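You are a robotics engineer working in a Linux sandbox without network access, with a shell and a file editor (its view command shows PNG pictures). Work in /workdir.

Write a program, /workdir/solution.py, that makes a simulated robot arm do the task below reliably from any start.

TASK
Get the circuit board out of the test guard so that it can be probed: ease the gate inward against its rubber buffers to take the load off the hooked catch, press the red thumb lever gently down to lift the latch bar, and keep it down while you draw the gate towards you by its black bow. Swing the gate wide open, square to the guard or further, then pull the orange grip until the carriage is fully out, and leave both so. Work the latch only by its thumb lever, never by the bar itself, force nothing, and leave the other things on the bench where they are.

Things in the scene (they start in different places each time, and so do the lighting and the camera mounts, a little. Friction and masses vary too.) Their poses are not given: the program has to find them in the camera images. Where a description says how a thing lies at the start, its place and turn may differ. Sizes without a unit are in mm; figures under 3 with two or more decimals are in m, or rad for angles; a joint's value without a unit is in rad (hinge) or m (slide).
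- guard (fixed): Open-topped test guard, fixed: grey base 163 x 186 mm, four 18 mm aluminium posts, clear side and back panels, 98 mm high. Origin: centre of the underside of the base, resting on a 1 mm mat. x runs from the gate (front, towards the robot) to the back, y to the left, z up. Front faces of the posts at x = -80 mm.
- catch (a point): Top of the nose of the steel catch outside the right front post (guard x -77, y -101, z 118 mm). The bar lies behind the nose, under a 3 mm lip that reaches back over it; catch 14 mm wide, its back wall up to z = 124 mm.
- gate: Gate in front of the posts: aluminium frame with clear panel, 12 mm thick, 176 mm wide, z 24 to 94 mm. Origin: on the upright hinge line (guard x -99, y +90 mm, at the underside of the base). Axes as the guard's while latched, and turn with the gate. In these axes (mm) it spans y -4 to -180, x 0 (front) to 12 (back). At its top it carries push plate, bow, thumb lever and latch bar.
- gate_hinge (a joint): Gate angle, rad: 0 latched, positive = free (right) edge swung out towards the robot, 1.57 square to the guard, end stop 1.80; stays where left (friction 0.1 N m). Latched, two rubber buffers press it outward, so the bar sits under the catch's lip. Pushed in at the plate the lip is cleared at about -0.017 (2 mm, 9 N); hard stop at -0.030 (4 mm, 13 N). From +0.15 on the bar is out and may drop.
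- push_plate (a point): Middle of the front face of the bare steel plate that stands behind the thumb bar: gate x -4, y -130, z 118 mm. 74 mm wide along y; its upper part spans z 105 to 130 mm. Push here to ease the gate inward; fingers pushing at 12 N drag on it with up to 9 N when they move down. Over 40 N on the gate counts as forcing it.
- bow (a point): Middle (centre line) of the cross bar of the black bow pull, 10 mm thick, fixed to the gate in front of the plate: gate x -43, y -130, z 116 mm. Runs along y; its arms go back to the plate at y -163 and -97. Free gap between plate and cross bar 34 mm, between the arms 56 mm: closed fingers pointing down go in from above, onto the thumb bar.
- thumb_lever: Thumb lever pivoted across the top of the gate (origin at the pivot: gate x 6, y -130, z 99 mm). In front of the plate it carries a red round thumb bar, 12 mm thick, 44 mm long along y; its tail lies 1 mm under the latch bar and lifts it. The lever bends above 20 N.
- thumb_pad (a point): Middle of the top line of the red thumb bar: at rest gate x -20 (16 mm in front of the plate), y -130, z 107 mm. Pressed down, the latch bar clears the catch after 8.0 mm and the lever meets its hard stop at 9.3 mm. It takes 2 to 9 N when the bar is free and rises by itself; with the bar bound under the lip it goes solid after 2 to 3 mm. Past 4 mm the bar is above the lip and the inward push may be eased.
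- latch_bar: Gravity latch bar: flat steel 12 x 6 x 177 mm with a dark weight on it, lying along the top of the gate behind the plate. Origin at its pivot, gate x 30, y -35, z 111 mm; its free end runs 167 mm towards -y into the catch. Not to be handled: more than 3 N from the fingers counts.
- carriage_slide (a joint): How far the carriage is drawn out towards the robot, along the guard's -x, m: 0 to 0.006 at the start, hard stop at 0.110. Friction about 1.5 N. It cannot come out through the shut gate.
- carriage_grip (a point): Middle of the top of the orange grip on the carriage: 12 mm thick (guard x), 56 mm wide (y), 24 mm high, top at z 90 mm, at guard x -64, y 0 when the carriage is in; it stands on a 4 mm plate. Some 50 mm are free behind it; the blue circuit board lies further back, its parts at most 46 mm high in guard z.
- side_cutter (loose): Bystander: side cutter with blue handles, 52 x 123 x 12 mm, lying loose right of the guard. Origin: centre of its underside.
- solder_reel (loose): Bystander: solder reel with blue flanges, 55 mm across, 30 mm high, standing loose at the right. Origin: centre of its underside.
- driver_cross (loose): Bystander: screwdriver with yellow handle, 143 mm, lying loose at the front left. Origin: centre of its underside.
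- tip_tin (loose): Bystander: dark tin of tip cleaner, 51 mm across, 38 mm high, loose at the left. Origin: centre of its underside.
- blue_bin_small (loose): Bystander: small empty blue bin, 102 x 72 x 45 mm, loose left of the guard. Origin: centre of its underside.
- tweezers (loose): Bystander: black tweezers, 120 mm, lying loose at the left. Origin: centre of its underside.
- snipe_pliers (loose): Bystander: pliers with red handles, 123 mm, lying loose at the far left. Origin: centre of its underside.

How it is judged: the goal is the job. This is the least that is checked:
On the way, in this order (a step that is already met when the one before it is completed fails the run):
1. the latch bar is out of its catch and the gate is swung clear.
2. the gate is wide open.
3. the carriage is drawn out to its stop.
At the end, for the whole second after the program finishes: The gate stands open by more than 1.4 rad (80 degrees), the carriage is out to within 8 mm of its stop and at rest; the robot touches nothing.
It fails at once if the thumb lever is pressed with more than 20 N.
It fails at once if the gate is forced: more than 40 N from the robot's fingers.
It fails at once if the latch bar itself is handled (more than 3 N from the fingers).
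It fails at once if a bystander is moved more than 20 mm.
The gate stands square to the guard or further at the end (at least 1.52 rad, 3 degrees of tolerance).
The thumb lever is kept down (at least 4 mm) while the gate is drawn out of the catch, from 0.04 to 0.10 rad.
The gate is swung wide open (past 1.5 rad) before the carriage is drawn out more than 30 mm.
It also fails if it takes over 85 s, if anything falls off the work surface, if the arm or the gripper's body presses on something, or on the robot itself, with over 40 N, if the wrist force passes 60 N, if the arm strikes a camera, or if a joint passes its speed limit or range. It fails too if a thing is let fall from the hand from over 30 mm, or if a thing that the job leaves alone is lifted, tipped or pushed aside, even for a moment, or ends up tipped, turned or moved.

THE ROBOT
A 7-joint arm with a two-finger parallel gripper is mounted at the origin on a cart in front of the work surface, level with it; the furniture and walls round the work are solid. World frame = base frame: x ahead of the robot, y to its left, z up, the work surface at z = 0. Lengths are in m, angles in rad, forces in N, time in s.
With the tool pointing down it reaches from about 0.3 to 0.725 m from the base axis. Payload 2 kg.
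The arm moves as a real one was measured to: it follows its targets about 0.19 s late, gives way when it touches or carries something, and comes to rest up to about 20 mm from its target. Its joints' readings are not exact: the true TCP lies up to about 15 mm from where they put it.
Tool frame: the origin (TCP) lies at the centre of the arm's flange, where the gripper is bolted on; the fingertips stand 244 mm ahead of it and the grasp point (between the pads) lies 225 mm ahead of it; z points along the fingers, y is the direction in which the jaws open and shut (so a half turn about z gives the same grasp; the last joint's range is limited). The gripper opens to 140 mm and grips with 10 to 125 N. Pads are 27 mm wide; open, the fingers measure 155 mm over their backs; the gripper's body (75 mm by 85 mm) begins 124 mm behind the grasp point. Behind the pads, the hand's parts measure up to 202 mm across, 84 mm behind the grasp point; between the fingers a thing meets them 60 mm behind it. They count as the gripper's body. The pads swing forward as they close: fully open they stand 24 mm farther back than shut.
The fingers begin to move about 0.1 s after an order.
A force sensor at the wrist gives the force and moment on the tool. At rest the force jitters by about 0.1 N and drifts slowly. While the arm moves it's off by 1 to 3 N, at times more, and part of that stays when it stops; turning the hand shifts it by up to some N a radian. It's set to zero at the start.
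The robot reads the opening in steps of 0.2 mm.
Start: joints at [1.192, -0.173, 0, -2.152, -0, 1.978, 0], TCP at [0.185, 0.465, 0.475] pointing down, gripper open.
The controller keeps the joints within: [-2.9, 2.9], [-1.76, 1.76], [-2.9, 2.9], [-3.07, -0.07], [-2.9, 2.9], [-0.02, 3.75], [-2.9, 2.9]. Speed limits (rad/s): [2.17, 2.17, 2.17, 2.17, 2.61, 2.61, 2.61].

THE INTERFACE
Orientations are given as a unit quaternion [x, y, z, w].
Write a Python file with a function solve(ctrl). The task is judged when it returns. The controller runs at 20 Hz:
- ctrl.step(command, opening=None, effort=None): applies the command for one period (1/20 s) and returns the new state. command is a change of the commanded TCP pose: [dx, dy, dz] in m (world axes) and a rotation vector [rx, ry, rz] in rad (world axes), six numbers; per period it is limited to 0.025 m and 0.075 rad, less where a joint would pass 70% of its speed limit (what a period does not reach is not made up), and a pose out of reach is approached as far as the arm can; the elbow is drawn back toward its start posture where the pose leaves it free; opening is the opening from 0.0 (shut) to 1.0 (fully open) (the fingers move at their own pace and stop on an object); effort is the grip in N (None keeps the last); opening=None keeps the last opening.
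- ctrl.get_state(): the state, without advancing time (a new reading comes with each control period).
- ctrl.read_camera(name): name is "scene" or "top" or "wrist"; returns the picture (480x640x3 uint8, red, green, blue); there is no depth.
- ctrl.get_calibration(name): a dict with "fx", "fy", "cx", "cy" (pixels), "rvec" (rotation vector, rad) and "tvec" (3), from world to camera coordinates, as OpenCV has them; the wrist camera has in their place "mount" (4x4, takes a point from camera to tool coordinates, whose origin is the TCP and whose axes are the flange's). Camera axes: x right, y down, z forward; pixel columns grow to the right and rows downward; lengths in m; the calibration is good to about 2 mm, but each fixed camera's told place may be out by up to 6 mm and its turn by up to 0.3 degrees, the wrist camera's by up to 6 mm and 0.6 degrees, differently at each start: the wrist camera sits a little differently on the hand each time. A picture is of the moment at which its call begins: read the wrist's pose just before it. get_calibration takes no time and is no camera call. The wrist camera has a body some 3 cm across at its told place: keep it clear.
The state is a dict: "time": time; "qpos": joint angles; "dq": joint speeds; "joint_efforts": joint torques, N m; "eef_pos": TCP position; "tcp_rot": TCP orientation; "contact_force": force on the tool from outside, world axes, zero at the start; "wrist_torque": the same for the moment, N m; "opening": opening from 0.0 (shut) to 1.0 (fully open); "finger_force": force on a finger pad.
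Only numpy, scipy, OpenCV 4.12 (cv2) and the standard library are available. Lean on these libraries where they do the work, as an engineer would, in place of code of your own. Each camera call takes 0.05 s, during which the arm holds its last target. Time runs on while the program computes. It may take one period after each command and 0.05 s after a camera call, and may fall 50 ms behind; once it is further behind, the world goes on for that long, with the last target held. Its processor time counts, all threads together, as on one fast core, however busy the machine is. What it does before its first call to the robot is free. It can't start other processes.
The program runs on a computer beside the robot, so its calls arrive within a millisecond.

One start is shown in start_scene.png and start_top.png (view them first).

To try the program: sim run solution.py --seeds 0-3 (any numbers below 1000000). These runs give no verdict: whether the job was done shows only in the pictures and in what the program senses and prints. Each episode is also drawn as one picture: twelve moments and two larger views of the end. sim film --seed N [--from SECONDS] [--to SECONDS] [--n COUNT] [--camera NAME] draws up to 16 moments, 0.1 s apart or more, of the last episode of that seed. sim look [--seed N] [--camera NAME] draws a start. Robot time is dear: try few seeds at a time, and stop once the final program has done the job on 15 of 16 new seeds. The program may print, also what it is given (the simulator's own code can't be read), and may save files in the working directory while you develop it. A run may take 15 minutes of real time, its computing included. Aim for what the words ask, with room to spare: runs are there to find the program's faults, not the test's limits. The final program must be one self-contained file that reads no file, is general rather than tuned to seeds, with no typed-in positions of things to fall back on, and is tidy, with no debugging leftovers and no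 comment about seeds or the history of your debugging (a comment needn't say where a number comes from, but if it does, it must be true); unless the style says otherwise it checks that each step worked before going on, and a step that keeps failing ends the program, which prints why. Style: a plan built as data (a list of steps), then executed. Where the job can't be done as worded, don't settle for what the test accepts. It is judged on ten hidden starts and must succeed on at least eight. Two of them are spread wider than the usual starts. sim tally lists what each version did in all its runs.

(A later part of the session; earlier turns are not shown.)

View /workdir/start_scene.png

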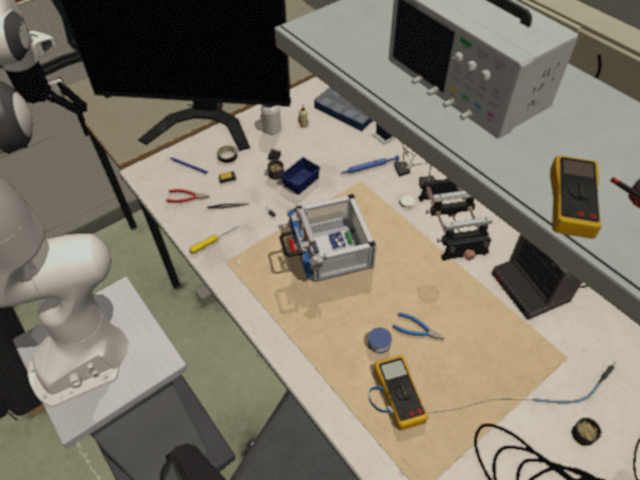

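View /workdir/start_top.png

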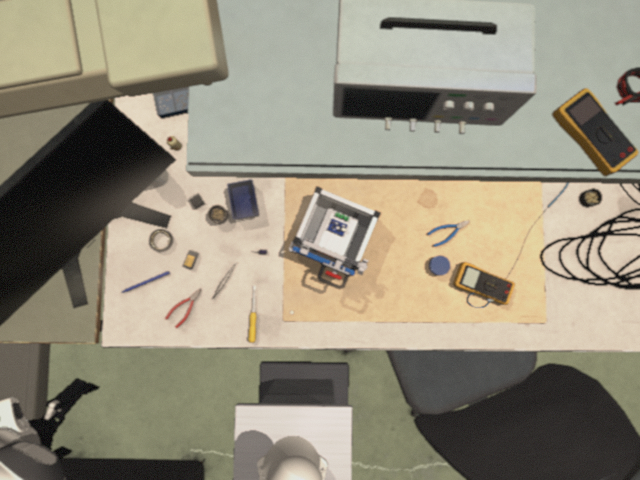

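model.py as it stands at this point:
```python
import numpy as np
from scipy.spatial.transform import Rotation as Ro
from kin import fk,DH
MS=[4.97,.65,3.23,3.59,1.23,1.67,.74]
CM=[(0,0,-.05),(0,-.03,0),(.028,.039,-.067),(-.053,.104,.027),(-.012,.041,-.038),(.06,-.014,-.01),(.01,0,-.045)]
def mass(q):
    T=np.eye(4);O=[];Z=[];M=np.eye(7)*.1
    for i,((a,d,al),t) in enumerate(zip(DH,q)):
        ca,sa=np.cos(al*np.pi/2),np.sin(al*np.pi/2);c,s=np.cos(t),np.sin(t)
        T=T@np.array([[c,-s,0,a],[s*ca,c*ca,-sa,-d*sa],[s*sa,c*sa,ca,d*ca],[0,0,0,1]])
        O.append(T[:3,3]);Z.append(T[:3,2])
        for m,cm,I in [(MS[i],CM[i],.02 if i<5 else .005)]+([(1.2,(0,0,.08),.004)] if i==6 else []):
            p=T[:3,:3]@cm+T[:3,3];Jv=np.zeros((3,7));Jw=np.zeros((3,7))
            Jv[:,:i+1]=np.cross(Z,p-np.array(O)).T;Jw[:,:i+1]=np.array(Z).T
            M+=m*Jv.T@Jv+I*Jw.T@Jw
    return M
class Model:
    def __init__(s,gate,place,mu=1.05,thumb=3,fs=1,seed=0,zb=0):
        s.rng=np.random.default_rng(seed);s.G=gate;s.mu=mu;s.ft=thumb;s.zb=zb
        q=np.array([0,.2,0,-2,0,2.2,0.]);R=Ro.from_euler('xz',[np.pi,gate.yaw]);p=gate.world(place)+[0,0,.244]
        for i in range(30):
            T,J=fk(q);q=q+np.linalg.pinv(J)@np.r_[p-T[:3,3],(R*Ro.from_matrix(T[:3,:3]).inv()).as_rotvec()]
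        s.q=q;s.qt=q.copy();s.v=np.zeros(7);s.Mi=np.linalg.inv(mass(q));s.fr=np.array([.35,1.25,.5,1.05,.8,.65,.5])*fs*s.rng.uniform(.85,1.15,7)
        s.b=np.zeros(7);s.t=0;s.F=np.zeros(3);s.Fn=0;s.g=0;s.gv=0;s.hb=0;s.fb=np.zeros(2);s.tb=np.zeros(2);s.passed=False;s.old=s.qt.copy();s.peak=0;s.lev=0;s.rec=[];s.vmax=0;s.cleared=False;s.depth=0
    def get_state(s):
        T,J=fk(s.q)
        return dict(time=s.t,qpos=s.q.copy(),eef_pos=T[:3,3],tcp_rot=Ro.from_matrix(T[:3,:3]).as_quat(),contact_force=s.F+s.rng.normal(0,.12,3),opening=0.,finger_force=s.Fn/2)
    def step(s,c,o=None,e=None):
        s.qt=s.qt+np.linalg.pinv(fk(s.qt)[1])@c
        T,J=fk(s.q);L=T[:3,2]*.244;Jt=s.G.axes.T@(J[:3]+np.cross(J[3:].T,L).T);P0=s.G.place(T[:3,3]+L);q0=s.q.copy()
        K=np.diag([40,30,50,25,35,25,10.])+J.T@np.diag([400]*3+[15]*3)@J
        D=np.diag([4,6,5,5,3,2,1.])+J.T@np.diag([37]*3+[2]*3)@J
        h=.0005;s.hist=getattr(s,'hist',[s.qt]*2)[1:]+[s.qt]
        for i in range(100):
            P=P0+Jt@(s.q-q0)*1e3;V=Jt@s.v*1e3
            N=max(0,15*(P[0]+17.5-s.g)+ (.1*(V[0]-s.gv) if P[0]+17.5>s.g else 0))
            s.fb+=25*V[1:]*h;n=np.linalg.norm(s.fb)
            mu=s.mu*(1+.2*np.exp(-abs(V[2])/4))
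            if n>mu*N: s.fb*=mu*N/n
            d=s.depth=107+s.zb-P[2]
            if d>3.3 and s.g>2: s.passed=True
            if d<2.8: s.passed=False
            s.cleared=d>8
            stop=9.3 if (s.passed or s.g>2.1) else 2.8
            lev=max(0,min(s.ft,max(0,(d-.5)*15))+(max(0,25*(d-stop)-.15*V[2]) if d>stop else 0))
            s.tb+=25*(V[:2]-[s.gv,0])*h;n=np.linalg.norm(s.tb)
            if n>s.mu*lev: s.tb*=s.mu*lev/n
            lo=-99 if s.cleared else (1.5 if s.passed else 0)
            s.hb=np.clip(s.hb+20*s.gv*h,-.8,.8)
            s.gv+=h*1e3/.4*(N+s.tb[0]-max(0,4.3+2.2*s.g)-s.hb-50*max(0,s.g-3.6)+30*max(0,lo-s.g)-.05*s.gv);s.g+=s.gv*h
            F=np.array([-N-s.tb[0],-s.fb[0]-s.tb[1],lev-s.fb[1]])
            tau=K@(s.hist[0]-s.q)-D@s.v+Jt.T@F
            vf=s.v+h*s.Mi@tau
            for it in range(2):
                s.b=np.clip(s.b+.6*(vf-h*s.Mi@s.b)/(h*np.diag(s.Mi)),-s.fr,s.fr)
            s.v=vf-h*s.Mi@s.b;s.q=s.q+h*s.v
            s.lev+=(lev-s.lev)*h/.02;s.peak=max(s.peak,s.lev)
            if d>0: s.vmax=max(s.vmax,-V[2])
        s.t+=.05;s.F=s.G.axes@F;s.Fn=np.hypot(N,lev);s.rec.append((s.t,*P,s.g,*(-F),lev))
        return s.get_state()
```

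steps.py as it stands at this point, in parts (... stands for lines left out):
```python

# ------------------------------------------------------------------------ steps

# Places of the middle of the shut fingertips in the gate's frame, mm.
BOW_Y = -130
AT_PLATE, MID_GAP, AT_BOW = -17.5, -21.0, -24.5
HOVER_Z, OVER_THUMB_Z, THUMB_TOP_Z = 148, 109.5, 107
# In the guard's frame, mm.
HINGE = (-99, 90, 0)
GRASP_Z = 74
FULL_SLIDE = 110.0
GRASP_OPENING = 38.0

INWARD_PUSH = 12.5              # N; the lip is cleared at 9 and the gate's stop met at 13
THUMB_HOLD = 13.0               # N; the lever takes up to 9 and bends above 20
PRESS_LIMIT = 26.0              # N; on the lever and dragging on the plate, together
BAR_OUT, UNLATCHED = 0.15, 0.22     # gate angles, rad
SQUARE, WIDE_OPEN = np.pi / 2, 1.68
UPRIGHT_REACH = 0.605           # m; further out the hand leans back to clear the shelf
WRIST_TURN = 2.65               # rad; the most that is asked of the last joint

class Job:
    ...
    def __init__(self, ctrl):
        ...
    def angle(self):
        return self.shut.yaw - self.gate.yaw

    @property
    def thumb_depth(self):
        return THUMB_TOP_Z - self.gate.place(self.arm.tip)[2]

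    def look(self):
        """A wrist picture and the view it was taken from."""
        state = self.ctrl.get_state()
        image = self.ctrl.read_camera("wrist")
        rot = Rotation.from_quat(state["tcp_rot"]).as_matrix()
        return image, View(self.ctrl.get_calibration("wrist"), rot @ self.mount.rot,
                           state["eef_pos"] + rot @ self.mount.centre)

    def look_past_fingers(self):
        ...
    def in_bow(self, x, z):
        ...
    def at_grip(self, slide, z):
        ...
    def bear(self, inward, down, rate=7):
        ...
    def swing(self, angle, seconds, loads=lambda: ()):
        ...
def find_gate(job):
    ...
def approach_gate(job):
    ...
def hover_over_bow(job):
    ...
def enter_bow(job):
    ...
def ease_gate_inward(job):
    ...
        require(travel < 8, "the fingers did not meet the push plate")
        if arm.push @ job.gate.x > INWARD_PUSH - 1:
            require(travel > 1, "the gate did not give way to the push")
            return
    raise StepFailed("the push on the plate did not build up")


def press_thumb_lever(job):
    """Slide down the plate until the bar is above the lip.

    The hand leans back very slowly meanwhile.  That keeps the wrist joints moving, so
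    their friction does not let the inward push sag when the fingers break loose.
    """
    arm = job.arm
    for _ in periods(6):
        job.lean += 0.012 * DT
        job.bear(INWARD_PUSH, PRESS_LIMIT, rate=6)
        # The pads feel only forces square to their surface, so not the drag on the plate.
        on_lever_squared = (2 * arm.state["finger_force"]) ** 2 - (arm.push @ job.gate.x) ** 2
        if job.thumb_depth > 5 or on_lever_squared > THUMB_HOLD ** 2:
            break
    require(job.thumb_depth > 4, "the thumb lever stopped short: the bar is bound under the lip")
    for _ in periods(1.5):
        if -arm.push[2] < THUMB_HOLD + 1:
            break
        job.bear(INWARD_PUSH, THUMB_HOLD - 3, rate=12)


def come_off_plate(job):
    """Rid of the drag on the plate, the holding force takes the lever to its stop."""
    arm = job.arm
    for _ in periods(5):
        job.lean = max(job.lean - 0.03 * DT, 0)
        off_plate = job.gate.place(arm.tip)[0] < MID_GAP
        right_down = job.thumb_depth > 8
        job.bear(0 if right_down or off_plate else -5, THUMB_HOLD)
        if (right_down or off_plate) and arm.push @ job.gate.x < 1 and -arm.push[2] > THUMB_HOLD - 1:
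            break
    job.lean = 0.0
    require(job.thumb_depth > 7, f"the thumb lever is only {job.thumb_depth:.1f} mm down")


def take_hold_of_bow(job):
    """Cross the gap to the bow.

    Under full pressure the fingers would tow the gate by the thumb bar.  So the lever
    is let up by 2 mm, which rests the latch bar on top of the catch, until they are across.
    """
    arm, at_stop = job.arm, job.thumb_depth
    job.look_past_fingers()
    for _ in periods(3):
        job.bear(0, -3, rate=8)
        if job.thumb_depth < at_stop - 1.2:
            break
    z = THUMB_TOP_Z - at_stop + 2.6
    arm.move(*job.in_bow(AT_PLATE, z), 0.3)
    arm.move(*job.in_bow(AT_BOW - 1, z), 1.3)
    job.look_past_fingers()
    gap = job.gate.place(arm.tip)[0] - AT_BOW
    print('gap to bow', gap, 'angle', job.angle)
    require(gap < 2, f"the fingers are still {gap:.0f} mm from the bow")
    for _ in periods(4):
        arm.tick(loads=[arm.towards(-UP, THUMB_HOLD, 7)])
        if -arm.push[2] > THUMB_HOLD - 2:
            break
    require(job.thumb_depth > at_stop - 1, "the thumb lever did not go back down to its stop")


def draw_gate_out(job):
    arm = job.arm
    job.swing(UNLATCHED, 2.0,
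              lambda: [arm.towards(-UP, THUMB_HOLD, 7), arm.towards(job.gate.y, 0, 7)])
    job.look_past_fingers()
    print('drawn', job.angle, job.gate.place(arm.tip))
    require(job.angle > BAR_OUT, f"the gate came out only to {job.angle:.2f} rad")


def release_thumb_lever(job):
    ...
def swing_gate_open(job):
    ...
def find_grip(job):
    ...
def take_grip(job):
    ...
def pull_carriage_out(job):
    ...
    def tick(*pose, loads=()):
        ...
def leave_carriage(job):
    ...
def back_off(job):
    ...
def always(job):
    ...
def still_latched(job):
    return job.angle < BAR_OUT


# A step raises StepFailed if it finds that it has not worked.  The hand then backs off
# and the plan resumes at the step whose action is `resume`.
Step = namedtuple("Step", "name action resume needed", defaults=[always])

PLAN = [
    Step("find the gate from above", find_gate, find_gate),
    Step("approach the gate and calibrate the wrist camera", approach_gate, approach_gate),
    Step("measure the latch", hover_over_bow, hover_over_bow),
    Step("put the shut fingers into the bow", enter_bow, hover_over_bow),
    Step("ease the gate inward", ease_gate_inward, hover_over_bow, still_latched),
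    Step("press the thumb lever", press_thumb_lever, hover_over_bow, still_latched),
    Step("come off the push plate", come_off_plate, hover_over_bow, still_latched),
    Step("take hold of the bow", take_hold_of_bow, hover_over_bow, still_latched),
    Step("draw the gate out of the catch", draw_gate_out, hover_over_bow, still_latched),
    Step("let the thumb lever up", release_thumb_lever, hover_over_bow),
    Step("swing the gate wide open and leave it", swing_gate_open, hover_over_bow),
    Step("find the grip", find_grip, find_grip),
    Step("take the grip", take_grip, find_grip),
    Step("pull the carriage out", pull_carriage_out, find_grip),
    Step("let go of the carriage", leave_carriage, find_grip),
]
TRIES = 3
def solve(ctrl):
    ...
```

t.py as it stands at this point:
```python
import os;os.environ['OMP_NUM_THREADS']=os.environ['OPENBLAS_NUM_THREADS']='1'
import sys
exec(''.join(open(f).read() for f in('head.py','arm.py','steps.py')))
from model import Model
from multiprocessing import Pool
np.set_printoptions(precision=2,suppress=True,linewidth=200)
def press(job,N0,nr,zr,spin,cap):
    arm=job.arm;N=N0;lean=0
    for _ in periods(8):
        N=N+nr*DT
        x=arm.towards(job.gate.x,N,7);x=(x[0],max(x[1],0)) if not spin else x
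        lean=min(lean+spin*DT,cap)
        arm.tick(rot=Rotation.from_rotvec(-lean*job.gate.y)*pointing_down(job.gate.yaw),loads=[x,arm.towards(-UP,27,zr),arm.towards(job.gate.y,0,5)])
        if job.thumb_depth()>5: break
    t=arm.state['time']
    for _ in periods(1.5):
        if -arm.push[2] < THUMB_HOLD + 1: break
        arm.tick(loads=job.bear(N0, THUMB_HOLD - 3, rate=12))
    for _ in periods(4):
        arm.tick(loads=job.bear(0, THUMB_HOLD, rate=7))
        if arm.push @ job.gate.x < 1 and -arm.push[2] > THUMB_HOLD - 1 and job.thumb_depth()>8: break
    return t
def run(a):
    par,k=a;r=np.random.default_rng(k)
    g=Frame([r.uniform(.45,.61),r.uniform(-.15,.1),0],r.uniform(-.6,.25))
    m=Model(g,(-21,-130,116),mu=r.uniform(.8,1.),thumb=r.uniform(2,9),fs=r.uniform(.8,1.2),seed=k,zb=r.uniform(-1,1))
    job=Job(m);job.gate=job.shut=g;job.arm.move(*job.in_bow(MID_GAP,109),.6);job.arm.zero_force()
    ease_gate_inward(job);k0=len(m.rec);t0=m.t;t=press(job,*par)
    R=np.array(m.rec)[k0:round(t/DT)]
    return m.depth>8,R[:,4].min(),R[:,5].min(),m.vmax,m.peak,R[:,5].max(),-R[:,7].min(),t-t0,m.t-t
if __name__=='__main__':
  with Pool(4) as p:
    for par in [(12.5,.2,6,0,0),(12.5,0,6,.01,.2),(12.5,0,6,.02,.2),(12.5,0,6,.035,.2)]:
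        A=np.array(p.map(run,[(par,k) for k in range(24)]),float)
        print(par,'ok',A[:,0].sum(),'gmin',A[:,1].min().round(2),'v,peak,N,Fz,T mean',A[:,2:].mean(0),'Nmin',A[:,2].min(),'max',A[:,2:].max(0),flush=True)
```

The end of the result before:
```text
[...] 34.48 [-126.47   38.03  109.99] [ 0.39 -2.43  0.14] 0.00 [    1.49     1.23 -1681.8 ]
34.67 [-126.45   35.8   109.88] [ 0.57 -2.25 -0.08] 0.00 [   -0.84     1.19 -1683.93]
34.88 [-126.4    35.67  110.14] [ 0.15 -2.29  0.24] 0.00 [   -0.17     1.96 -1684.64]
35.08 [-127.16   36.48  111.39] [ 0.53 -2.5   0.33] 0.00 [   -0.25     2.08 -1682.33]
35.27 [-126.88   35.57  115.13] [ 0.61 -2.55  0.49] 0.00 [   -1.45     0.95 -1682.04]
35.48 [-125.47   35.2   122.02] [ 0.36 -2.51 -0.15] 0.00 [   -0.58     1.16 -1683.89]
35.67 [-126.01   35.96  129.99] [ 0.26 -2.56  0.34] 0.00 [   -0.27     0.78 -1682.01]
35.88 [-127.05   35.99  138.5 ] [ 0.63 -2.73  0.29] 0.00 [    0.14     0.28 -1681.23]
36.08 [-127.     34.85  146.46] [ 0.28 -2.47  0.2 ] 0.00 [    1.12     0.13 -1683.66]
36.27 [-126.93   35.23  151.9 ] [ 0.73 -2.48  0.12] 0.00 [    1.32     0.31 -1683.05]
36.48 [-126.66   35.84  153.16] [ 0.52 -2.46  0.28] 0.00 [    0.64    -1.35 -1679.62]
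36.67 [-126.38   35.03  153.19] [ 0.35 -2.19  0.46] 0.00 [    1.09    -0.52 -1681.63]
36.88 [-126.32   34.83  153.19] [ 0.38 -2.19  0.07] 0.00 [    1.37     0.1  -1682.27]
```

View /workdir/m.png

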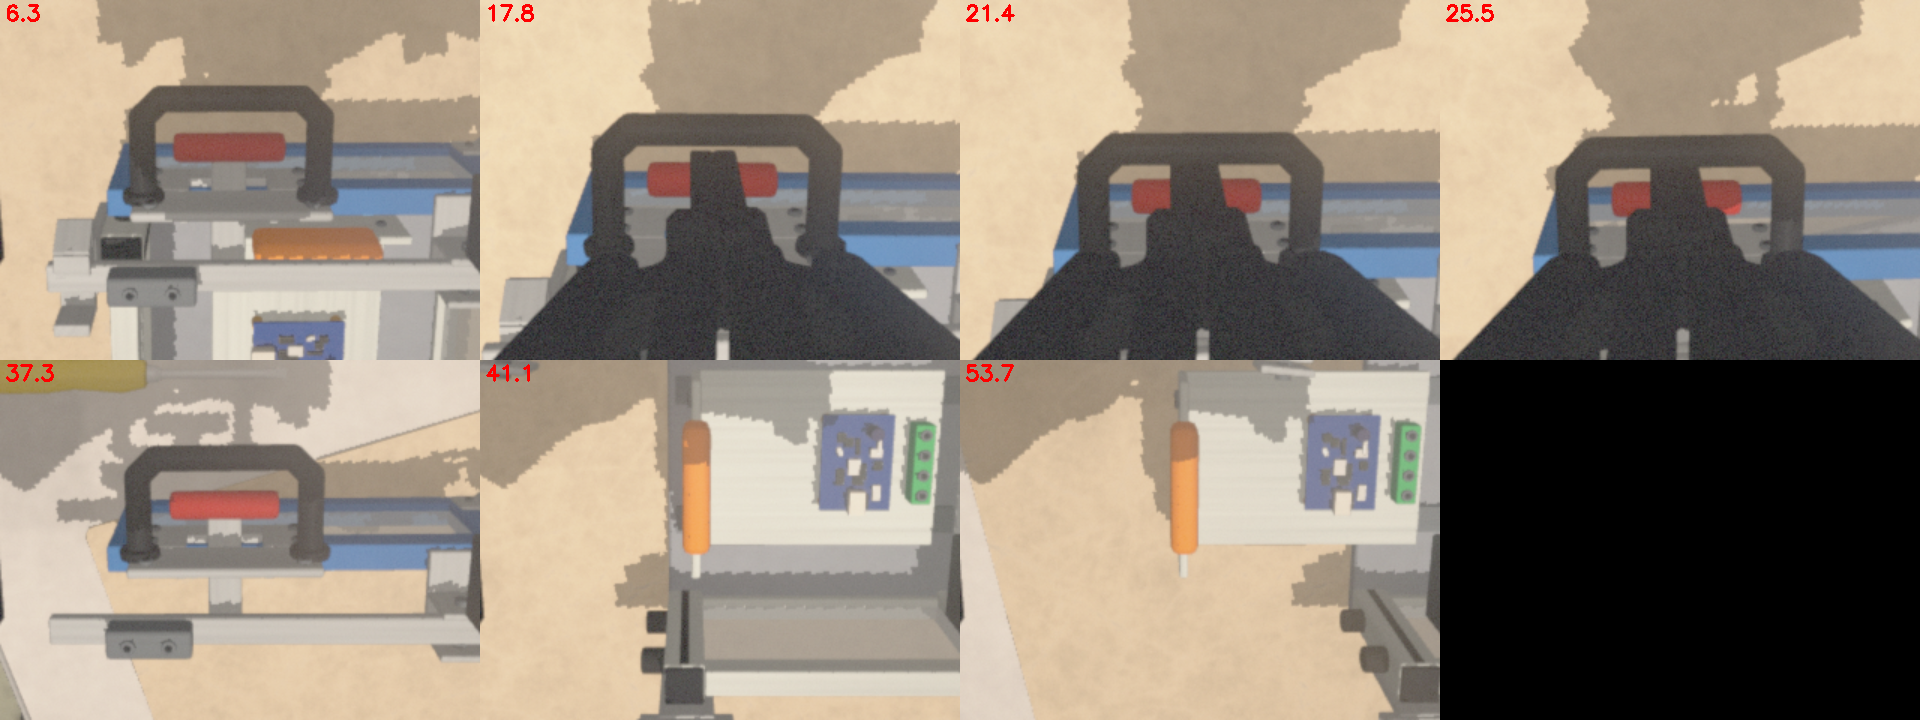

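```bash
cd /workdir; python3 - <<'E'
s=open('model.py').read()
s=s.replace("            s.cleared=d>8\n","            s.cleared=d>8 or s.g<-.3 and s.cleared\n")
s=s.replace("lev=max(0,min(s.ft,max(0,(d-.5)*15))","ft=1.2 if s.g<1.5 and s.cleared and d<8 else s.ft-(.3*max(0,-s.g)*30*np.tanh(V[2]/2) if s.passed and not s.cleared else 0)\n            lev=max(0,min(ft,max(0,(d-.5)*15))")
s=s.replace("(1.5 if s.passed else 0)","0")
s=s.replace("            s.hb=np.clip(s.hb+20*s.gv*h,-.8,.8)\n","            s.hb=np.clip(s.hb+20*s.gv*h,-1,1)\n            B=max(0,15*(s.g-24.5-P[0]));N-=B\n")
s=s.replace("s.rec.append((s.t,*P,s.g,*(-F),lev))","s.rec.append((s.t,*P,s.g,*(-F),lev,d))")
open('model.py','w').write(s)

s=open('steps.py').read()
a=s.index('def press_thumb_lever');b=s.index('def draw_gate_out')
s=s[:a]+'''def press_thumb_lever(job):
    """Slide down the plate until the bar is above the lip, but still behind the catch.

    The hand leans back very slowly meanwhile.  That keeps the wrist joints moving, so
    their friction does not let the inward push sag when the fingers break loose.
    """
    for _ in periods(6):
        job.lean += 0.012 * DT
        job.bear(INWARD_PUSH, PRESS_LIMIT, rate=6)
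        if job.thumb_depth > 4.5 or job.lever_force > THUMB_HOLD:
            break
    for _ in periods(1.2):
        job.lean += 0.012 * DT
        job.bear(INWARD_PUSH, np.clip(job.lever_force, 3, 9), rate=20)
    require(job.thumb_depth > 4.2, "the thumb lever stopped short: the bar is bound under the lip")


def take_hold_of_bow(job):
    """Leave the plate and slide over the thumb bar to the bow, while the catch still holds."""
    arm, gate = job.arm, job.gate
    z = THUMB_TOP_Z - np.clip(job.thumb_depth, 5.5, 7)
    for _ in periods(7):
        job.lean = max(job.lean - 0.03 * DT, 0)
        arm.tick(*job.in_bow(AT_BOW, z), loads=[arm.towards(gate.x, -13, 6), arm.towards(gate.y, 0, 6)])
        if gate.place(arm.tip)[0] < AT_BOW + 0.7:
            break
    job.lean = 0.0
    require(gate.place(arm.tip)[0] < AT_BOW + 1.5, "the fingers did not get across to the bow")
    require(job.thumb_depth > 3.5, "the thumb lever has come up again")


def lift_latch_bar(job):
    arm, gate = job.arm, job.gate
    for _ in periods(4):
        pull = np.clip(-arm.push @ gate.x, 1, 3)
        arm.tick(loads=[(gate.x, max(arm.towards(gate.x, -pull, 8)[1], 0)), arm.towards(gate.y, 0, 6),
                        arm.towards(-UP, THUMB_HOLD, 5)])
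        if -arm.push[2] > THUMB_HOLD - 1.5 and job.thumb_depth > 8:
            break
    require(job.thumb_depth > 7, f"the thumb lever is only {job.thumb_depth:.1f} mm down")
    job.look_past_fingers()
    print('gap to bow', job.gate.place(arm.tip)[0] - AT_BOW, 'angle', job.angle)


'''+s[b:]
s=s.replace('''    def look(self):''','''    @property
    def lever_force(self):
        """The press on the thumb lever while the fingers also push on the plate.

        The pads feel only forces square to their surface, so not the drag on the plate.
        """
        on_pads, on_plate = 2 * self.arm.state["finger_force"], self.arm.push @ self.gate.x
        return np.sqrt(max(on_pads ** 2 - on_plate ** 2, 0))

    def look(self):''')
s=s.replace('''    Step("come off the push plate", come_off_plate, hover_over_bow, still_latched),
''','').replace('''    Step("draw the gate out''','''    Step("lift the latch bar clear", lift_latch_bar, hover_over_bow, still_latched),
    Step("draw the gate out''').replace("THUMB_HOLD = 13.0","THUMB_HOLD = 12.0")
open('steps.py','w').write(s)
E
cat > t.py <<'E'
import os;os.environ['OMP_NUM_THREADS']=os.environ['OPENBLAS_NUM_THREADS']='1'
import sys
exec(''.join(open(f).read() for f in('head.py','arm.py','steps.py')).replace("    print('gap to","    #"))
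from model import Model
from multiprocessing import Pool
np.set_printoptions(precision=1,suppress=True,linewidth=200)
Job.look_past_fingers=lambda s:None
def run(k):
    r=np.random.default_rng(k);th=r.uniform(2,4) if k%2 else r.uniform(4,9)
    g=Frame([r.uniform(.45,.61),r.uniform(-.15,.1),0],r.uniform(-.6,.25));zb=r.uniform(-.7,.7)
    m=Model(g,(-21,-130,116),mu=r.uniform(.7,1.),thumb=th,fs=r.uniform(.8,1.2),seed=k,zb=zb)
    job=Job(m);job.gate=job.shut=g;job.arm.move(*job.in_bow(MID_GAP,109.5),.6);job.arm.zero_force();o='%2d th %.1f zb %4.1f '%(k,th,zb)
    try:
        ease_gate_inward(job);press_thumb_lever(job);o+='d %.1f Fz %4.1f| '%(m.depth,-job.arm.push[2]);k0=len(m.rec)
        take_hold_of_bow(job);R=np.array(m.rec)[k0:];o+='d %.1f..%.1f %s gap %.1f Fx %.1f| '%(R[:,-1].min(),R[:,-1].max(),'B' if m.cleared else 'A',R[-1,1]-m.g+24.5,R[-1,5])
        k0=len(m.rec);lift_latch_bar(job);R=np.array(m.rec)[k0:];o+='dmin %.1f d %.1f gap %.1f g %.1f Fxmin %.1f'%(R[:,-1].min(),m.depth,R[-1,1]-m.g+24.5,m.g,R[:,5].min())
    except StepFailed as e: o+=str(e)
    if len(sys.argv)>1: print(np.array(m.rec)[60::2])
    return o+' peak %.1f T %.1f'%(m.peak,m.t)
if __name__=='__main__':
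  if len(sys.argv)>1: print(run(int(sys.argv[1])))
  else:
   with Pool(4) as p: print('\n'.join(p.map(run,range(32))))
E
time python3 t.py
```

```text
 0 th 7.2 zb  0.4 d 6.0 Fz  6.2| d 6.0..7.1 A gap 0.9 Fx -9.0| dmin 7.2 d 9.7 gap -0.1 g -2.8 Fxmin -12.3 peak 13.0 T 14.8
 1 th 3.0 zb -0.3 d 5.4 Fz  3.2| d 5.3..6.7 A gap 0.8 Fx -3.8| dmin 6.8 d 9.6 gap -0.1 g -6.4 Fxmin -7.8 peak 10.7 T 13.4
 2 th 5.3 zb  0.1 d 5.6 Fz  4.8| d 5.6..6.9 A gap 0.7 Fx -6.7| dmin 7.0 d 9.5 gap -0.2 g -2.6 Fxmin -9.9 peak 7.7 T 14.4
 3 th 2.2 zb -0.6 d 4.1 Fz  3.3| d 4.1..9.7 B gap 3.1 Fx -0.8| dmin 9.4 d 9.6 gap 3.1 g -13.0 Fxmin -1.8 peak 10.8 T 12.4
 4 th 8.7 zb  0.2 d 6.0 Fz  8.0| d 5.9..7.2 A gap 0.3 Fx -8.8| dmin 7.2 d 9.5 gap -0.2 g -2.7 Fxmin -12.6 peak 11.0 T 15.1
 5 th 3.6 zb -0.6 d 4.6 Fz  3.5| d 4.5..7.5 A gap 0.3 Fx -4.5| dmin 7.4 d 9.6 gap -0.1 g -2.9 Fxmin -8.8 peak 7.7 T 12.3
 6 th 6.7 zb  0.7 d 6.3 Fz  5.3| d 6.3..7.3 A gap 0.7 Fx -7.5| dmin 7.3 d 9.7 gap -0.2 g -2.8 Fxmin -11.4 peak 13.6 T 14.2
 7 th 3.3 zb -0.3 d 4.3 Fz  3.9| d 4.3..9.7 B gap 3.5 Fx -2.1| dmin 9.3 d 9.6 gap 3.6 g -19.9 Fxmin -2.8 peak 12.8 T 12.8
 8 th 5.6 zb  0.5 d 6.1 Fz  3.9| d 6.0..6.5 A gap 0.0 Fx -5.1| dmin 6.4 d 9.6 gap -0.2 g -2.4 Fxmin -9.6 peak 10.1 T 14.2
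 9 th 3.7 zb  0.3 d 4.9 Fz  3.5| d 4.8..9.8 B gap 4.1 Fx -3.1| dmin 9.4 d 9.6 gap 4.2 g -20.2 Fxmin -3.1 peak 13.9 T 12.8
10 th 8.8 zb  0.0 d 5.6 Fz  8.2| d 5.5..7.0 A gap 0.9 Fx -8.2| dmin 7.1 d 9.6 gap -0.2 g -2.7 Fxmin -11.5 peak 13.4 T 15.2
11 th 2.3 zb -0.5 d 5.3 Fz  4.1| d 5.3..7.8 A gap 0.4 Fx -3.9| dmin 7.8 d 9.6 gap -0.1 g -10.4 Fxmin -8.0 peak 10.7 T 13.8
12 th 5.3 zb -0.2 d 5.4 Fz  3.6| d 4.7..6.6 A gap 0.5 Fx -5.7| dmin 6.7 d 9.8 gap -0.2 g -2.8 Fxmin -9.4 peak 14.2 T 13.1
13 th 3.7 zb -0.6 d 4.3 Fz  3.7| d 4.2..9.6 B gap 1.9 Fx -3.6| dmin 9.4 d 9.6 gap 2.0 g -25.0 Fxmin -3.4 peak 12.7 T 13.3
14 th 8.2 zb  0.2 d 6.1 Fz  7.6| d 6.0..7.2 A gap 0.6 Fx -8.8| dmin 7.2 d 9.7 gap -0.2 g -3.2 Fxmin -13.0 peak 17.6 T 14.9
15 th 3.4 zb  0.1 d 4.7 Fz  3.3| d 4.7..9.7 B gap 3.5 Fx -2.0| dmin 9.4 d 9.6 gap 3.5 g -15.9 Fxmin -2.3 peak 11.5 T 11.9
16 th 6.8 zb  0.2 d 6.0 Fz  5.7| d 5.9..7.1 A gap 0.6 Fx -6.0| dmin 7.1 d 9.6 gap -0.2 g -2.8 Fxmin -10.0 peak 15.1 T 13.6
17 th 3.7 zb -0.4 d 4.1 Fz  3.5| d 4.1..9.5 B gap 3.1 Fx -3.5| dmin 9.4 d 9.6 gap 3.1 g -13.6 Fxmin -2.2 peak 13.6 T 12.2
18 th 6.0 zb  0.7 d 6.3 Fz  4.2| d 6.2..6.9 A gap 0.6 Fx -6.2| dmin 6.8 d 9.6 gap -0.2 g -2.5 Fxmin -10.4 peak 9.5 T 14.1
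19 th 2.8 zb -0.3 d 4.8 Fz  3.6| d 4.7..9.3 B gap 2.4 Fx -2.6| dmin 9.4 d 9.6 gap 2.4 g -21.1 Fxmin -2.6 peak 11.1 T 12.6
20 th 5.4 zb -0.1 d 5.6 Fz  4.1| d 5.6..6.2 A gap 0.5 Fx -4.6| dmin 6.2 d 9.6 gap -0.1 g -2.5 Fxmin -7.6 peak 13.5 T 13.9
21 th 3.6 zb  0.2 the thumb lever stopped short: the bar is bound under the lip peak 3.6 T 8.0
22 th 5.8 zb -0.1 d 5.4 Fz  4.1| d 5.4..6.4 A gap 0.5 Fx -7.4| dmin 6.3 d 9.7 gap -0.2 g -2.4 Fxmin -11.3 peak 13.1 T 15.6
23 th 3.4 zb  0.2 d 4.7 Fz  3.7| d 4.7..9.8 B gap 4.3 Fx -2.7| dmin 9.5 d 9.6 gap 4.3 g -17.2 Fxmin -2.4 peak 14.1 T 12.3
24 th 5.7 zb  0.1 d 5.6 Fz  4.1| d 5.5..6.6 A gap 1.0 Fx -6.3| dmin 6.6 d 9.5 gap -0.2 g -2.3 Fxmin -10.3 peak 7.8 T 14.7
25 th 2.3 zb -0.7 d 4.0 Fz  3.5| d 3.9..9.6 B gap 2.8 Fx -0.6| dmin 9.3 d 9.6 gap 2.8 g -14.0 Fxmin -1.8 peak 10.8 T 12.4
26 th 6.5 zb  0.4 d 6.2 Fz  4.6| d 6.1..6.8 A gap 0.3 Fx -6.5| dmin 6.8 d 9.6 gap -0.2 g -2.5 Fxmin -10.5 peak 11.2 T 15.0
27 th 3.4 zb  0.6 d 6.0 Fz  3.8| d 5.9..9.3 B gap 0.9 Fx -3.5| dmin 9.4 d 9.6 gap 1.0 g -20.7 Fxmin -2.9 peak 10.6 T 13.1
28 th 8.3 zb -0.6 d 3.8 Fz  6.8| d 3.7..8.9 B gap 2.4 Fx -5.8| dmin 9.8 d 9.8 gap 2.4 g -6.9 Fxmin -4.2 peak 20.6 T 13.2
29 th 2.1 zb -0.5 d 4.2 Fz  3.4| d 4.2..9.5 B gap 3.0 Fx -1.4| dmin 9.4 d 9.6 gap 3.0 g -11.3 Fxmin -1.8 peak 10.8 T 11.9
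30 th 5.2 zb  0.4 d 6.5 Fz  4.2| d 6.5..7.4 A gap 0.7 Fx -6.3| dmin 7.4 d 9.7 gap -0.2 g -3.0 Fxmin -9.8 peak 13.0 T 14.1
31 th 3.8 zb  0.2 d 6.0 Fz  3.9| d 5.9..7.5 A gap 0.6 Fx -3.9| dmin 7.6 d 9.6 gap -0.1 g -2.7 Fxmin -7.5 peak 6.9 T 12.5

real	0m24.110s
user	1m30.495s
sys	0m0.208s
```

```bash
cd /workdir; python3 - <<'E'
s=open('steps.py').read()
s=s.replace("job.thumb_depth > 4.5 or","job.thumb_depth > 5.3 or").replace("require(job.thumb_depth > 4.2,","require(job.thumb_depth > 4,")
s=s.replace("np.clip(job.thumb_depth, 5.5, 7)","np.clip(job.thumb_depth - 0.4, 4.5, 6.5)")
s=s.replace("arm.towards(gate.x, -13, 6), arm","arm.towards(gate.x, -13, 6 if arm.push @ gate.x > 0 else 4), arm")
s=s.replace('''    for _ in periods(4):
        pull = np.clip(-arm.push @ gate.x, 1, 3)
        arm.tick(loads=[(gate.x, max(arm.towards(gate.x, -pull, 8)[1], 0)), arm.towards(gate.y, 0, 6),
                        arm.towards(-UP, THUMB_HOLD, 5)])
''','''    for _ in periods(0.6):
        arm.tick(loads=[arm.towards(gate.x, -2, 8), arm.towards(gate.y, 0, 6)])
    for _ in periods(5):
        free = gate.place(arm.tip)[0] < AT_BOW - 2
        arm.tick(loads=[(gate.x, 0) if free else arm.towards(gate.x, -2, 8),
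                        arm.towards(gate.y, 0, 6), arm.towards(-UP, THUMB_HOLD, 4)])
''')
open('steps.py','w').write(s)
E
time python3 t.py
```

```text
 0 th 7.2 zb  0.4 d 6.4 Fz  6.0| d 6.0..6.4 A gap 0.8 Fx -7.6| dmin 5.5 d 9.7 gap 0.1 g -2.1 Fxmin -8.5 peak 15.3 T 18.0
 1 th 3.0 zb -0.3 d 5.9 Fz  3.3| d 5.4..6.4 A gap 0.4 Fx -3.1| dmin 5.6 d 9.7 gap -0.1 g -2.1 Fxmin -6.4 peak 9.7 T 15.4
 2 th 5.3 zb  0.1 d 5.8 Fz  4.5| d 5.5..5.8 A gap 0.8 Fx -5.3| dmin 5.2 d 9.5 gap 0.0 g -1.8 Fxmin -5.5 peak 7.3 T 17.3
 3 th 2.2 zb -0.6 d 5.9 Fz  4.0| d 5.8..7.0 A gap 0.4 Fx -2.5| dmin 5.0 d 9.7 gap -0.0 g -2.2 Fxmin -5.7 peak 10.2 T 15.6
 4 th 8.7 zb  0.2 d 6.3 Fz  8.0| d 6.1..6.3 A gap 0.8 Fx -7.3| dmin 5.1 d 9.6 gap -0.0 g -2.0 Fxmin -8.7 peak 12.4 T 18.4
 5 th 3.6 zb -0.6 d 4.8 Fz  3.6| d 4.1..5.6 A gap 0.7 Fx -4.0| dmin 4.8 d 9.7 gap -0.1 g -2.2 Fxmin -7.2 peak 12.6 T 15.5
 6 th 6.7 zb  0.7 d 6.6 Fz  5.2| d 6.0..6.6 A gap 0.7 Fx -6.7| dmin 5.8 d 9.7 gap -0.1 g -2.0 Fxmin -9.2 peak 14.8 T 17.4
 7 th 3.3 zb -0.3 d 6.4 Fz  3.9| d 6.1..6.7 A gap 0.7 Fx -3.8| dmin 5.9 d 9.6 gap -0.1 g -2.1 Fxmin -6.2 peak 11.1 T 15.8
 8 th 5.6 zb  0.5 d 7.6 Fz  4.1| d 6.0..7.6 A gap 0.8 Fx -5.9| dmin 7.6 d 9.6 gap -0.1 g -2.3 Fxmin -8.3 peak 11.0 T 15.3
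 9 th 3.7 zb  0.3 d 6.8 Fz  3.9| d 6.4..7.3 A gap 0.6 Fx -4.5| dmin 5.7 d 9.7 gap -0.1 g -2.1 Fxmin -7.5 peak 11.8 T 16.9
10 th 8.8 zb  0.0 d 5.8 Fz  8.1| d 5.6..5.8 A gap 0.8 Fx -7.0| dmin 5.1 d 9.6 gap 0.0 g -2.0 Fxmin -7.7 peak 12.3 T 18.2
11 th 2.3 zb -0.5 d 5.6 Fz  4.0| d 5.5..6.4 A gap 0.6 Fx -3.0| dmin 5.4 d 9.6 gap -0.0 g -2.2 Fxmin -5.3 peak 7.9 T 15.9
12 th 5.3 zb -0.2 d 6.6 Fz  3.8| d 5.1..8.4 B gap 1.2 Fx -3.9| dmin 8.1 d 9.5 gap 1.1 g -24.4 Fxmin -3.0 peak 11.9 T 15.1
13 th 3.7 zb -0.6 d 4.3 Fz  3.8| d 3.8..5.0 A gap 0.5 Fx -4.9| dmin 3.9 d 9.6 gap -0.1 g -2.1 Fxmin -7.9 peak 11.4 T 16.9
14 th 8.2 zb  0.2 d 6.6 Fz  7.2| d 6.3..6.6 A gap 0.5 Fx -7.2| dmin 5.5 d 9.6 gap -0.1 g -1.9 Fxmin -10.5 peak 16.4 T 18.0
15 th 3.4 zb  0.1 d 6.2 Fz  3.5| d 5.3..7.5 A gap 0.1 Fx -3.5| dmin 6.3 d 9.6 gap -0.1 g -2.3 Fxmin -7.2 peak 8.4 T 15.3
16 th 6.8 zb  0.2 d 6.4 Fz  5.9| d 5.8..6.9 A gap 0.3 Fx -5.8| dmin 6.1 d 9.7 gap -0.2 g -1.9 Fxmin -8.9 peak 14.0 T 16.9
17 th 3.7 zb -0.4 d 6.3 Fz  3.5| d 6.1..6.7 A gap 0.7 Fx -3.5| dmin 5.4 d 9.7 gap -0.1 g -2.1 Fxmin -5.3 peak 11.7 T 15.9
18 th 6.0 zb  0.7 d 6.5 Fz  4.2| d 5.6..6.7 A gap 0.7 Fx -6.4| dmin 6.2 d 9.6 gap -0.1 g -2.3 Fxmin -9.1 peak 12.2 T 17.2
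19 th 2.8 zb -0.3 d 5.0 Fz  3.8| d 4.5..6.1 A gap 0.3 Fx -3.7| dmin 4.8 d 9.7 gap -0.1 g -2.1 Fxmin -7.2 peak 9.0 T 16.0
20 th 5.4 zb -0.1 d 6.0 Fz  3.9| d 5.4..6.0 A gap 0.4 Fx -4.4| dmin 5.4 d 9.7 gap -0.1 g -1.9 Fxmin -7.0 peak 12.8 T 16.0
21 th 3.6 zb  0.2 d 6.8 Fz  4.1| d 6.5..7.3 A gap 0.6 Fx -4.4| dmin 6.2 d 9.6 gap -0.1 g -2.2 Fxmin -6.6 peak 10.9 T 16.5
22 th 5.8 zb -0.1 d 6.6 Fz  4.4| d 6.2..6.6 A gap 0.5 Fx -6.1| dmin 5.3 d 9.4 gap -0.2 g -1.6 Fxmin -9.1 peak 7.9 T 17.7
23 th 3.4 zb  0.2 d 7.0 Fz  3.7| d 6.7..7.4 A gap 0.7 Fx -4.1| dmin 6.6 d 9.6 gap -0.1 g -2.3 Fxmin -6.4 peak 10.6 T 15.7
24 th 5.7 zb  0.1 d 6.3 Fz  4.2| d 5.8..6.5 A gap 0.9 Fx -5.7| dmin 5.5 d 9.4 gap -0.2 g -1.8 Fxmin -8.2 peak 7.7 T 17.2
25 th 2.3 zb -0.7 d 5.7 Fz  3.7| d 5.5..7.0 A gap 0.2 Fx -2.5| dmin 4.4 d 9.7 gap -0.0 g -1.9 Fxmin -6.0 peak 11.0 T 15.9
26 th 6.5 zb  0.4 d 6.6 Fz  4.7| d 6.1..6.7 A gap 0.8 Fx -5.7| dmin 5.4 d 9.7 gap -0.1 g -1.9 Fxmin -8.3 peak 13.9 T 17.2
27 th 3.4 zb  0.6 d 7.2 Fz  4.0| d 7.0..7.4 A gap 0.7 Fx -3.7| dmin 6.5 d 9.6 gap -0.1 g -2.1 Fxmin -5.6 peak 10.1 T 15.3
28 th 8.3 zb -0.6 d 5.6 Fz  7.2| d 4.9..6.1 A gap 0.8 Fx -7.9| dmin 5.5 d 9.7 gap -0.1 g -2.1 Fxmin -10.4 peak 15.5 T 18.1
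29 th 2.1 zb -0.5 d 6.0 Fz  3.5| d 5.8..7.1 A gap 0.4 Fx -2.1| dmin 5.6 d 9.6 gap 0.0 g -2.1 Fxmin -5.2 peak 10.6 T 15.2
30 th 5.2 zb  0.4 d 6.8 Fz  4.4| d 6.5..6.8 A gap 0.3 Fx -5.1| dmin 5.7 d 9.6 gap -0.1 g -2.0 Fxmin -7.5 peak 13.3 T 16.7
31 th 3.8 zb  0.2 d 6.3 Fz  3.6| d 5.9..6.7 A gap 0.5 Fx -3.4| dmin 5.8 d 9.6 gap -0.1 g -2.1 Fxmin -5.8 peak 8.3 T 15.3

real	0m35.369s
user	2m8.914s
sys	0m0.166s
```

```bash
cd /workdir; python3 - <<'E'
s=open('steps.py').read()
a=s.index('def lift_latch_bar');b=s.index('def draw_gate_out')
s=s[:a]+'''def lift_latch_bar(job):
    """Press the lever on to its stop, with a light pull on the bow until the gate comes."""
    arm, gate = job.arm, job.gate
    for _ in periods(5):
        loads = [arm.towards(gate.y, 0, 6), arm.towards(-UP, THUMB_HOLD, 4)]
        if gate.place(arm.tip)[0] > AT_BOW - 1.5:
            loads.append(arm.towards(gate.x, -2, 8))
        arm.tick(loads=loads)
        if -arm.push[2] > THUMB_HOLD - 1.5 and job.thumb_depth > 8:
            break
    require(job.thumb_depth > 7.5, f"the thumb lever is only {job.thumb_depth:.1f} mm down")
    job.look_past_fingers()
    print('gap to bow %.1f angle %.3f'%(job.gate.place(arm.tip)[0] - AT_BOW, job.angle))


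'''+s[b:]
s=s.replace("148, 109.5, 107","148, 110, 107.7")
open('steps.py','w').write(s)
E
cat head.py arm.py steps.py wrap.py > dev.py; sim run dev.py --seeds 2-5
```

```text
seed 2: ran (54.48 s, 0.13 s of it while the program computed)
  peaks (forces smoothed over 0.04 s; joint_speed as a share of its limit): {'wrist_N': 18.74, 'joint_speed': 0.28}
  printed:
    0.00 find_gate [-508.6  473.   229.3] [0. 0. 0.]
    4.05 approach_gate [ -52.7 -131.9  173.2] [ 0.2  0.9 -0.1]
    6.23 hover_over_bow [ -21.1 -129.6  148.2] [ 0.5  0.5 -0.2]
    SHUT 0.60924 -0.10241 0.00773 -0.22801 [-5.7  2.2  0.5]
    9.83 enter_bow [ -20.8 -130.   109.9] [-0.1 -0.   0.2]
    12.38 ease_gate_inward [ -14.5 -130.   109.6] [11.9 -0.3 -1.1]
    16.48 press_thumb_lever [ -12.7 -129.6  100.7] [12.6 -0.1 -3.3]
    19.83 take_hold_of_bow [ -24.3 -129.   100.4] [-1.8  0.1 -1.4]
    gap to bow 3.9 angle 0.044
    22.73 lift_latch_bar [ -20.6 -129.7   98.8] [  1.   -0.1 -10.7]
    drawn 0.25362412277483065 [ -20.5 -129.8   98.3]
    24.98 draw_gate_out [ -20.5 -129.8   98.3] [ -0.4   0.1 -12.5]
    28.03 release_thumb_lever [ -25.1 -129.6  108.3] [-0.5 -0.3  0. ]
    left 1.675613341246744 [-0.2  0.1 -0.9]
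    36.53 swing_gate_open [ -21.8 -129.2  154. ] [0.7 0.6 0.1]
    slide 3.0759344906927555
    40.28 find_grip [ 86.5  46.4 154. ] [0.4 0.5 0.5]
    gap 11.171999999999999
    43.98 take_grip [86.2 41.5 74.6] [-0.  -0.3 -1. ]
    pulled 109.55251327695098 [-7.4 -0.1 -0.1]
    50.13 pull_carriage_out [ 97.7 -64.3  73.1] [ 0.5 -5.6  0.2]
    slide 109.34207922245612
    53.13 leave_carriage [ 97.5 -63.9 154.7] [0.  0.1 0.2]
    Done: gate open by 1.68 rad, carriage out by 109 mm.
    log 80400
seed 3: ran (57.39 s, 0.14 s of it while the program computed)
  peaks (forces smoothed over 0.04 s; joint_speed as a share of its limit): {'wrist_N': 18.65, 'joint_speed': 0.29}
  printed:
    0.00 find_gate [-149.7  582.5  229.3] [0. 0. 0.]
    4.05 approach_gate [ -55.9 -132.9  174.6] [0.3 0.4 0.2]
    6.29 hover_over_bow [ -21.7 -131.6  146.8] [-0.   0.3  0. ]
    SHUT 0.47431 -0.06854 0.00689 0.24630 [-1.3  0.1  3.7]
    9.84 enter_bow [ -20.8 -129.7  110.5] [-0.1 -0.   0.1]
    12.49 ease_gate_inward [ -14.5 -129.3  109.6] [11.5 -0.3 -0.3]
    16.54 press_thumb_lever [ -12.6 -128.8  100.7] [13.1  0.  -4.1]
    22.59 take_hold_of_bow [ -23.8 -128.8  100.7] [-12.9   0.   -0.3]
    gap to bow 1.4 angle 0.015
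    25.89 lift_latch_bar [ -23.1 -129.1   98.5] [  2.3  -4.1 -14.8]
    drawn 0.22790591000352192 [ -23.2 -128.9   98.3]
    28.14 draw_gate_out [ -23.2 -128.9   98.3] [ -1.    0.3 -12.3]
    31.39 release_thumb_lever [ -25.3 -129.4  108.9] [-0.7 -0.2  0.8]
    left 1.6852493019155341 [-0.8 -0.7 -1. ]
    39.89 swing_gate_open [ -22.2 -128.5  154.4] [-0.3  0.9 -0.3]
    slide 0.7216577682662102
    43.59 find_grip [ 85.5  46.9 154.2] [-0.2  0.5  0.1]
    gap 10.716
    47.29 take_grip [85.  45.5 75.3] [ 0.2  0.7 -1.4]
    pulled 110.2238321097364 [-7.4 -0.   0.2]
    53.04 pull_carriage_out [ 98.2 -63.3  74.1] [ 0.1 -3.1 -0.4]
    slide 110.79225050458874
    56.04 leave_carriage [ 97.4 -63.  154.9] [0.2 0.5 0.2]
    Done: gate open by 1.69 rad, carriage out by 111 mm.
    log 91458
seed 4: ran (55.76 s, 0.21 s of it while the program computed)
  peaks (forces smoothed over 0.04 s; joint_speed as a share of its limit): {'wrist_N': 18.15, 'joint_speed': 0.24}
  printed:
    0.00 find_gate [-576.5  174.8  229.3] [0. 0. 0.]
    4.05 approach_gate [ -53.3 -132.6  174.8] [ 0.3 -2.1  0.2]
    6.29 hover_over_bow [ -20.3 -130.3  148.6] [ 0.3 -2.1  0. ]
    SHUT 0.61211 0.01734 0.00807 -0.51923 [-0.5 -0.1 -3.3]
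    9.91 enter_bow [ -21.4 -129.4  110.2] [ 0.2 -0.  -0. ]
    12.56 ease_gate_inward [ -14.8 -129.8  109.7] [12.2  0.7 -0.3]
    16.76 press_thumb_lever [ -13.1 -129.6  100.9] [12.6 -0.3 -3.4]
    21.41 take_hold_of_bow [ -23.8 -130.   100.8] [-7.5 -0.5 -0.8]
    gap to bow 1.3 angle 0.023
    25.01 lift_latch_bar [ -23.2 -130.3   97.1] [  4.4   1.8 -21. ]
    drawn 0.22466733638604408 [ -23.4 -130.4   97.3]
    27.26 draw_gate_out [ -23.4 -130.4   97.3] [ -0.2  -0.  -12.5]
    30.41 release_thumb_lever [ -26.7 -130.9  108.5] [ 0.4 -0.6  1. ]
    left 1.6738551676319031 [-2.1  0.6  0. ]
    38.91 swing_gate_open [ -21.3 -127.3  153.1] [ 0.4 -1.1  0.9]
    slide 3.5136202414993494
    41.91 find_grip [ 86.5  47.5 152.6] [ 0.4 -1.8 -0.1]
    gap 10.944
    45.61 take_grip [86.6 42.9 74.4] [-1.1  1.3 -3.8]
    pulled 111.32294650788435 [-7.2  0.1  0.1]
    51.41 pull_carriage_out [ 97.8 -64.2  73.1] [ 0.2 -3.7 -0.3]
    slide 109.73887370078968
    54.41 leave_carriage [ 97.5 -63.8 153.7] [-0.   0.1  0.1]
    Done: gate open by 1.67 rad, carriage out by 110 mm.
    log 88097
seed 5: ran (56.94 s, 0.19 s of it while the program computed)
  peaks (forces smoothed over 0.04 s; joint_speed as a share of its limit): {'wrist_N': 19.11, 'joint_speed': 0.27}
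  printed:
    0.00 find_gate [-387.   385.9  229.3] [0. 0. 0.]
    4.05 approach_gate [ -54.2 -135.6  175.6] [-1.9  0.8 -0.2]
    6.29 hover_over_bow [ -20.7 -131.6  149.2] [-1.6  0.3  0. ]
    SHUT 0.48055 -0.00915 0.00631 -0.22567 [ 2.9  2.2 -1.1]
    9.84 enter_bow [ -21.2 -129.5  109.9] [0.3 0.  0. ]
    12.54 ease_gate_inward [ -14.8 -130.6  110.1] [11.5  0.   0.5]
    16.49 press_thumb_lever [ -13.  -130.3  101.4] [12.6 -0.2 -3.8]
    21.49 take_hold_of_bow [ -23.8 -130.6  101.3] [-9.2  0.3 -1.7]
    gap to bow 0.7 angle 0.017
    24.89 lift_latch_bar [ -23.8 -130.8   97.8] [  4.8  -1.1 -22.2]
    drawn 0.22167327157221894 [ -23.9 -130.8   98.2]
    27.14 draw_gate_out [ -23.9 -130.8   98.2] [ -0.8  -0.1 -12.2]
    30.34 release_thumb_lever [ -26.1 -130.5  108.4] [-0.   0.6  0.2]
    left 1.6728789881549875 [-1.3  2.2  0.7]
    38.84 swing_gate_open [ -19.2 -127.4  152.9] [-2.2  0.1  0.5]
    slide 0.06765903864327096
    42.59 find_grip [ 87.3  47.  152.9] [-1.7  0.4  0.4]
    gap 10.944
    46.29 take_grip [88.3 45.5 73.3] [-0.8  1.7 -0.8]
    pulled 110.9068938847457 [-7.3 -0.1  0.3]
    52.54 pull_carriage_out [100.2 -64.5  72. ] [ 0.6 -4.9  0.2]
    slide 109.86010665334074
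    55.54 leave_carriage [ 99.4 -64.1 152.9] [-0.2  0.2  0.3]
    Done: gate open by 1.67 rad, carriage out by 110 mm.
    log 89799
seed 2 drawn, picture: /workdir/pics/film_11_2.png
seed 3 drawn, picture: /workdir/pics/film_11_3.png
seed 4 drawn, picture: /workdir/pics/film_11_4.png
seed 5 drawn, picture: /workdir/pics/film_11_5.png
4 run
```

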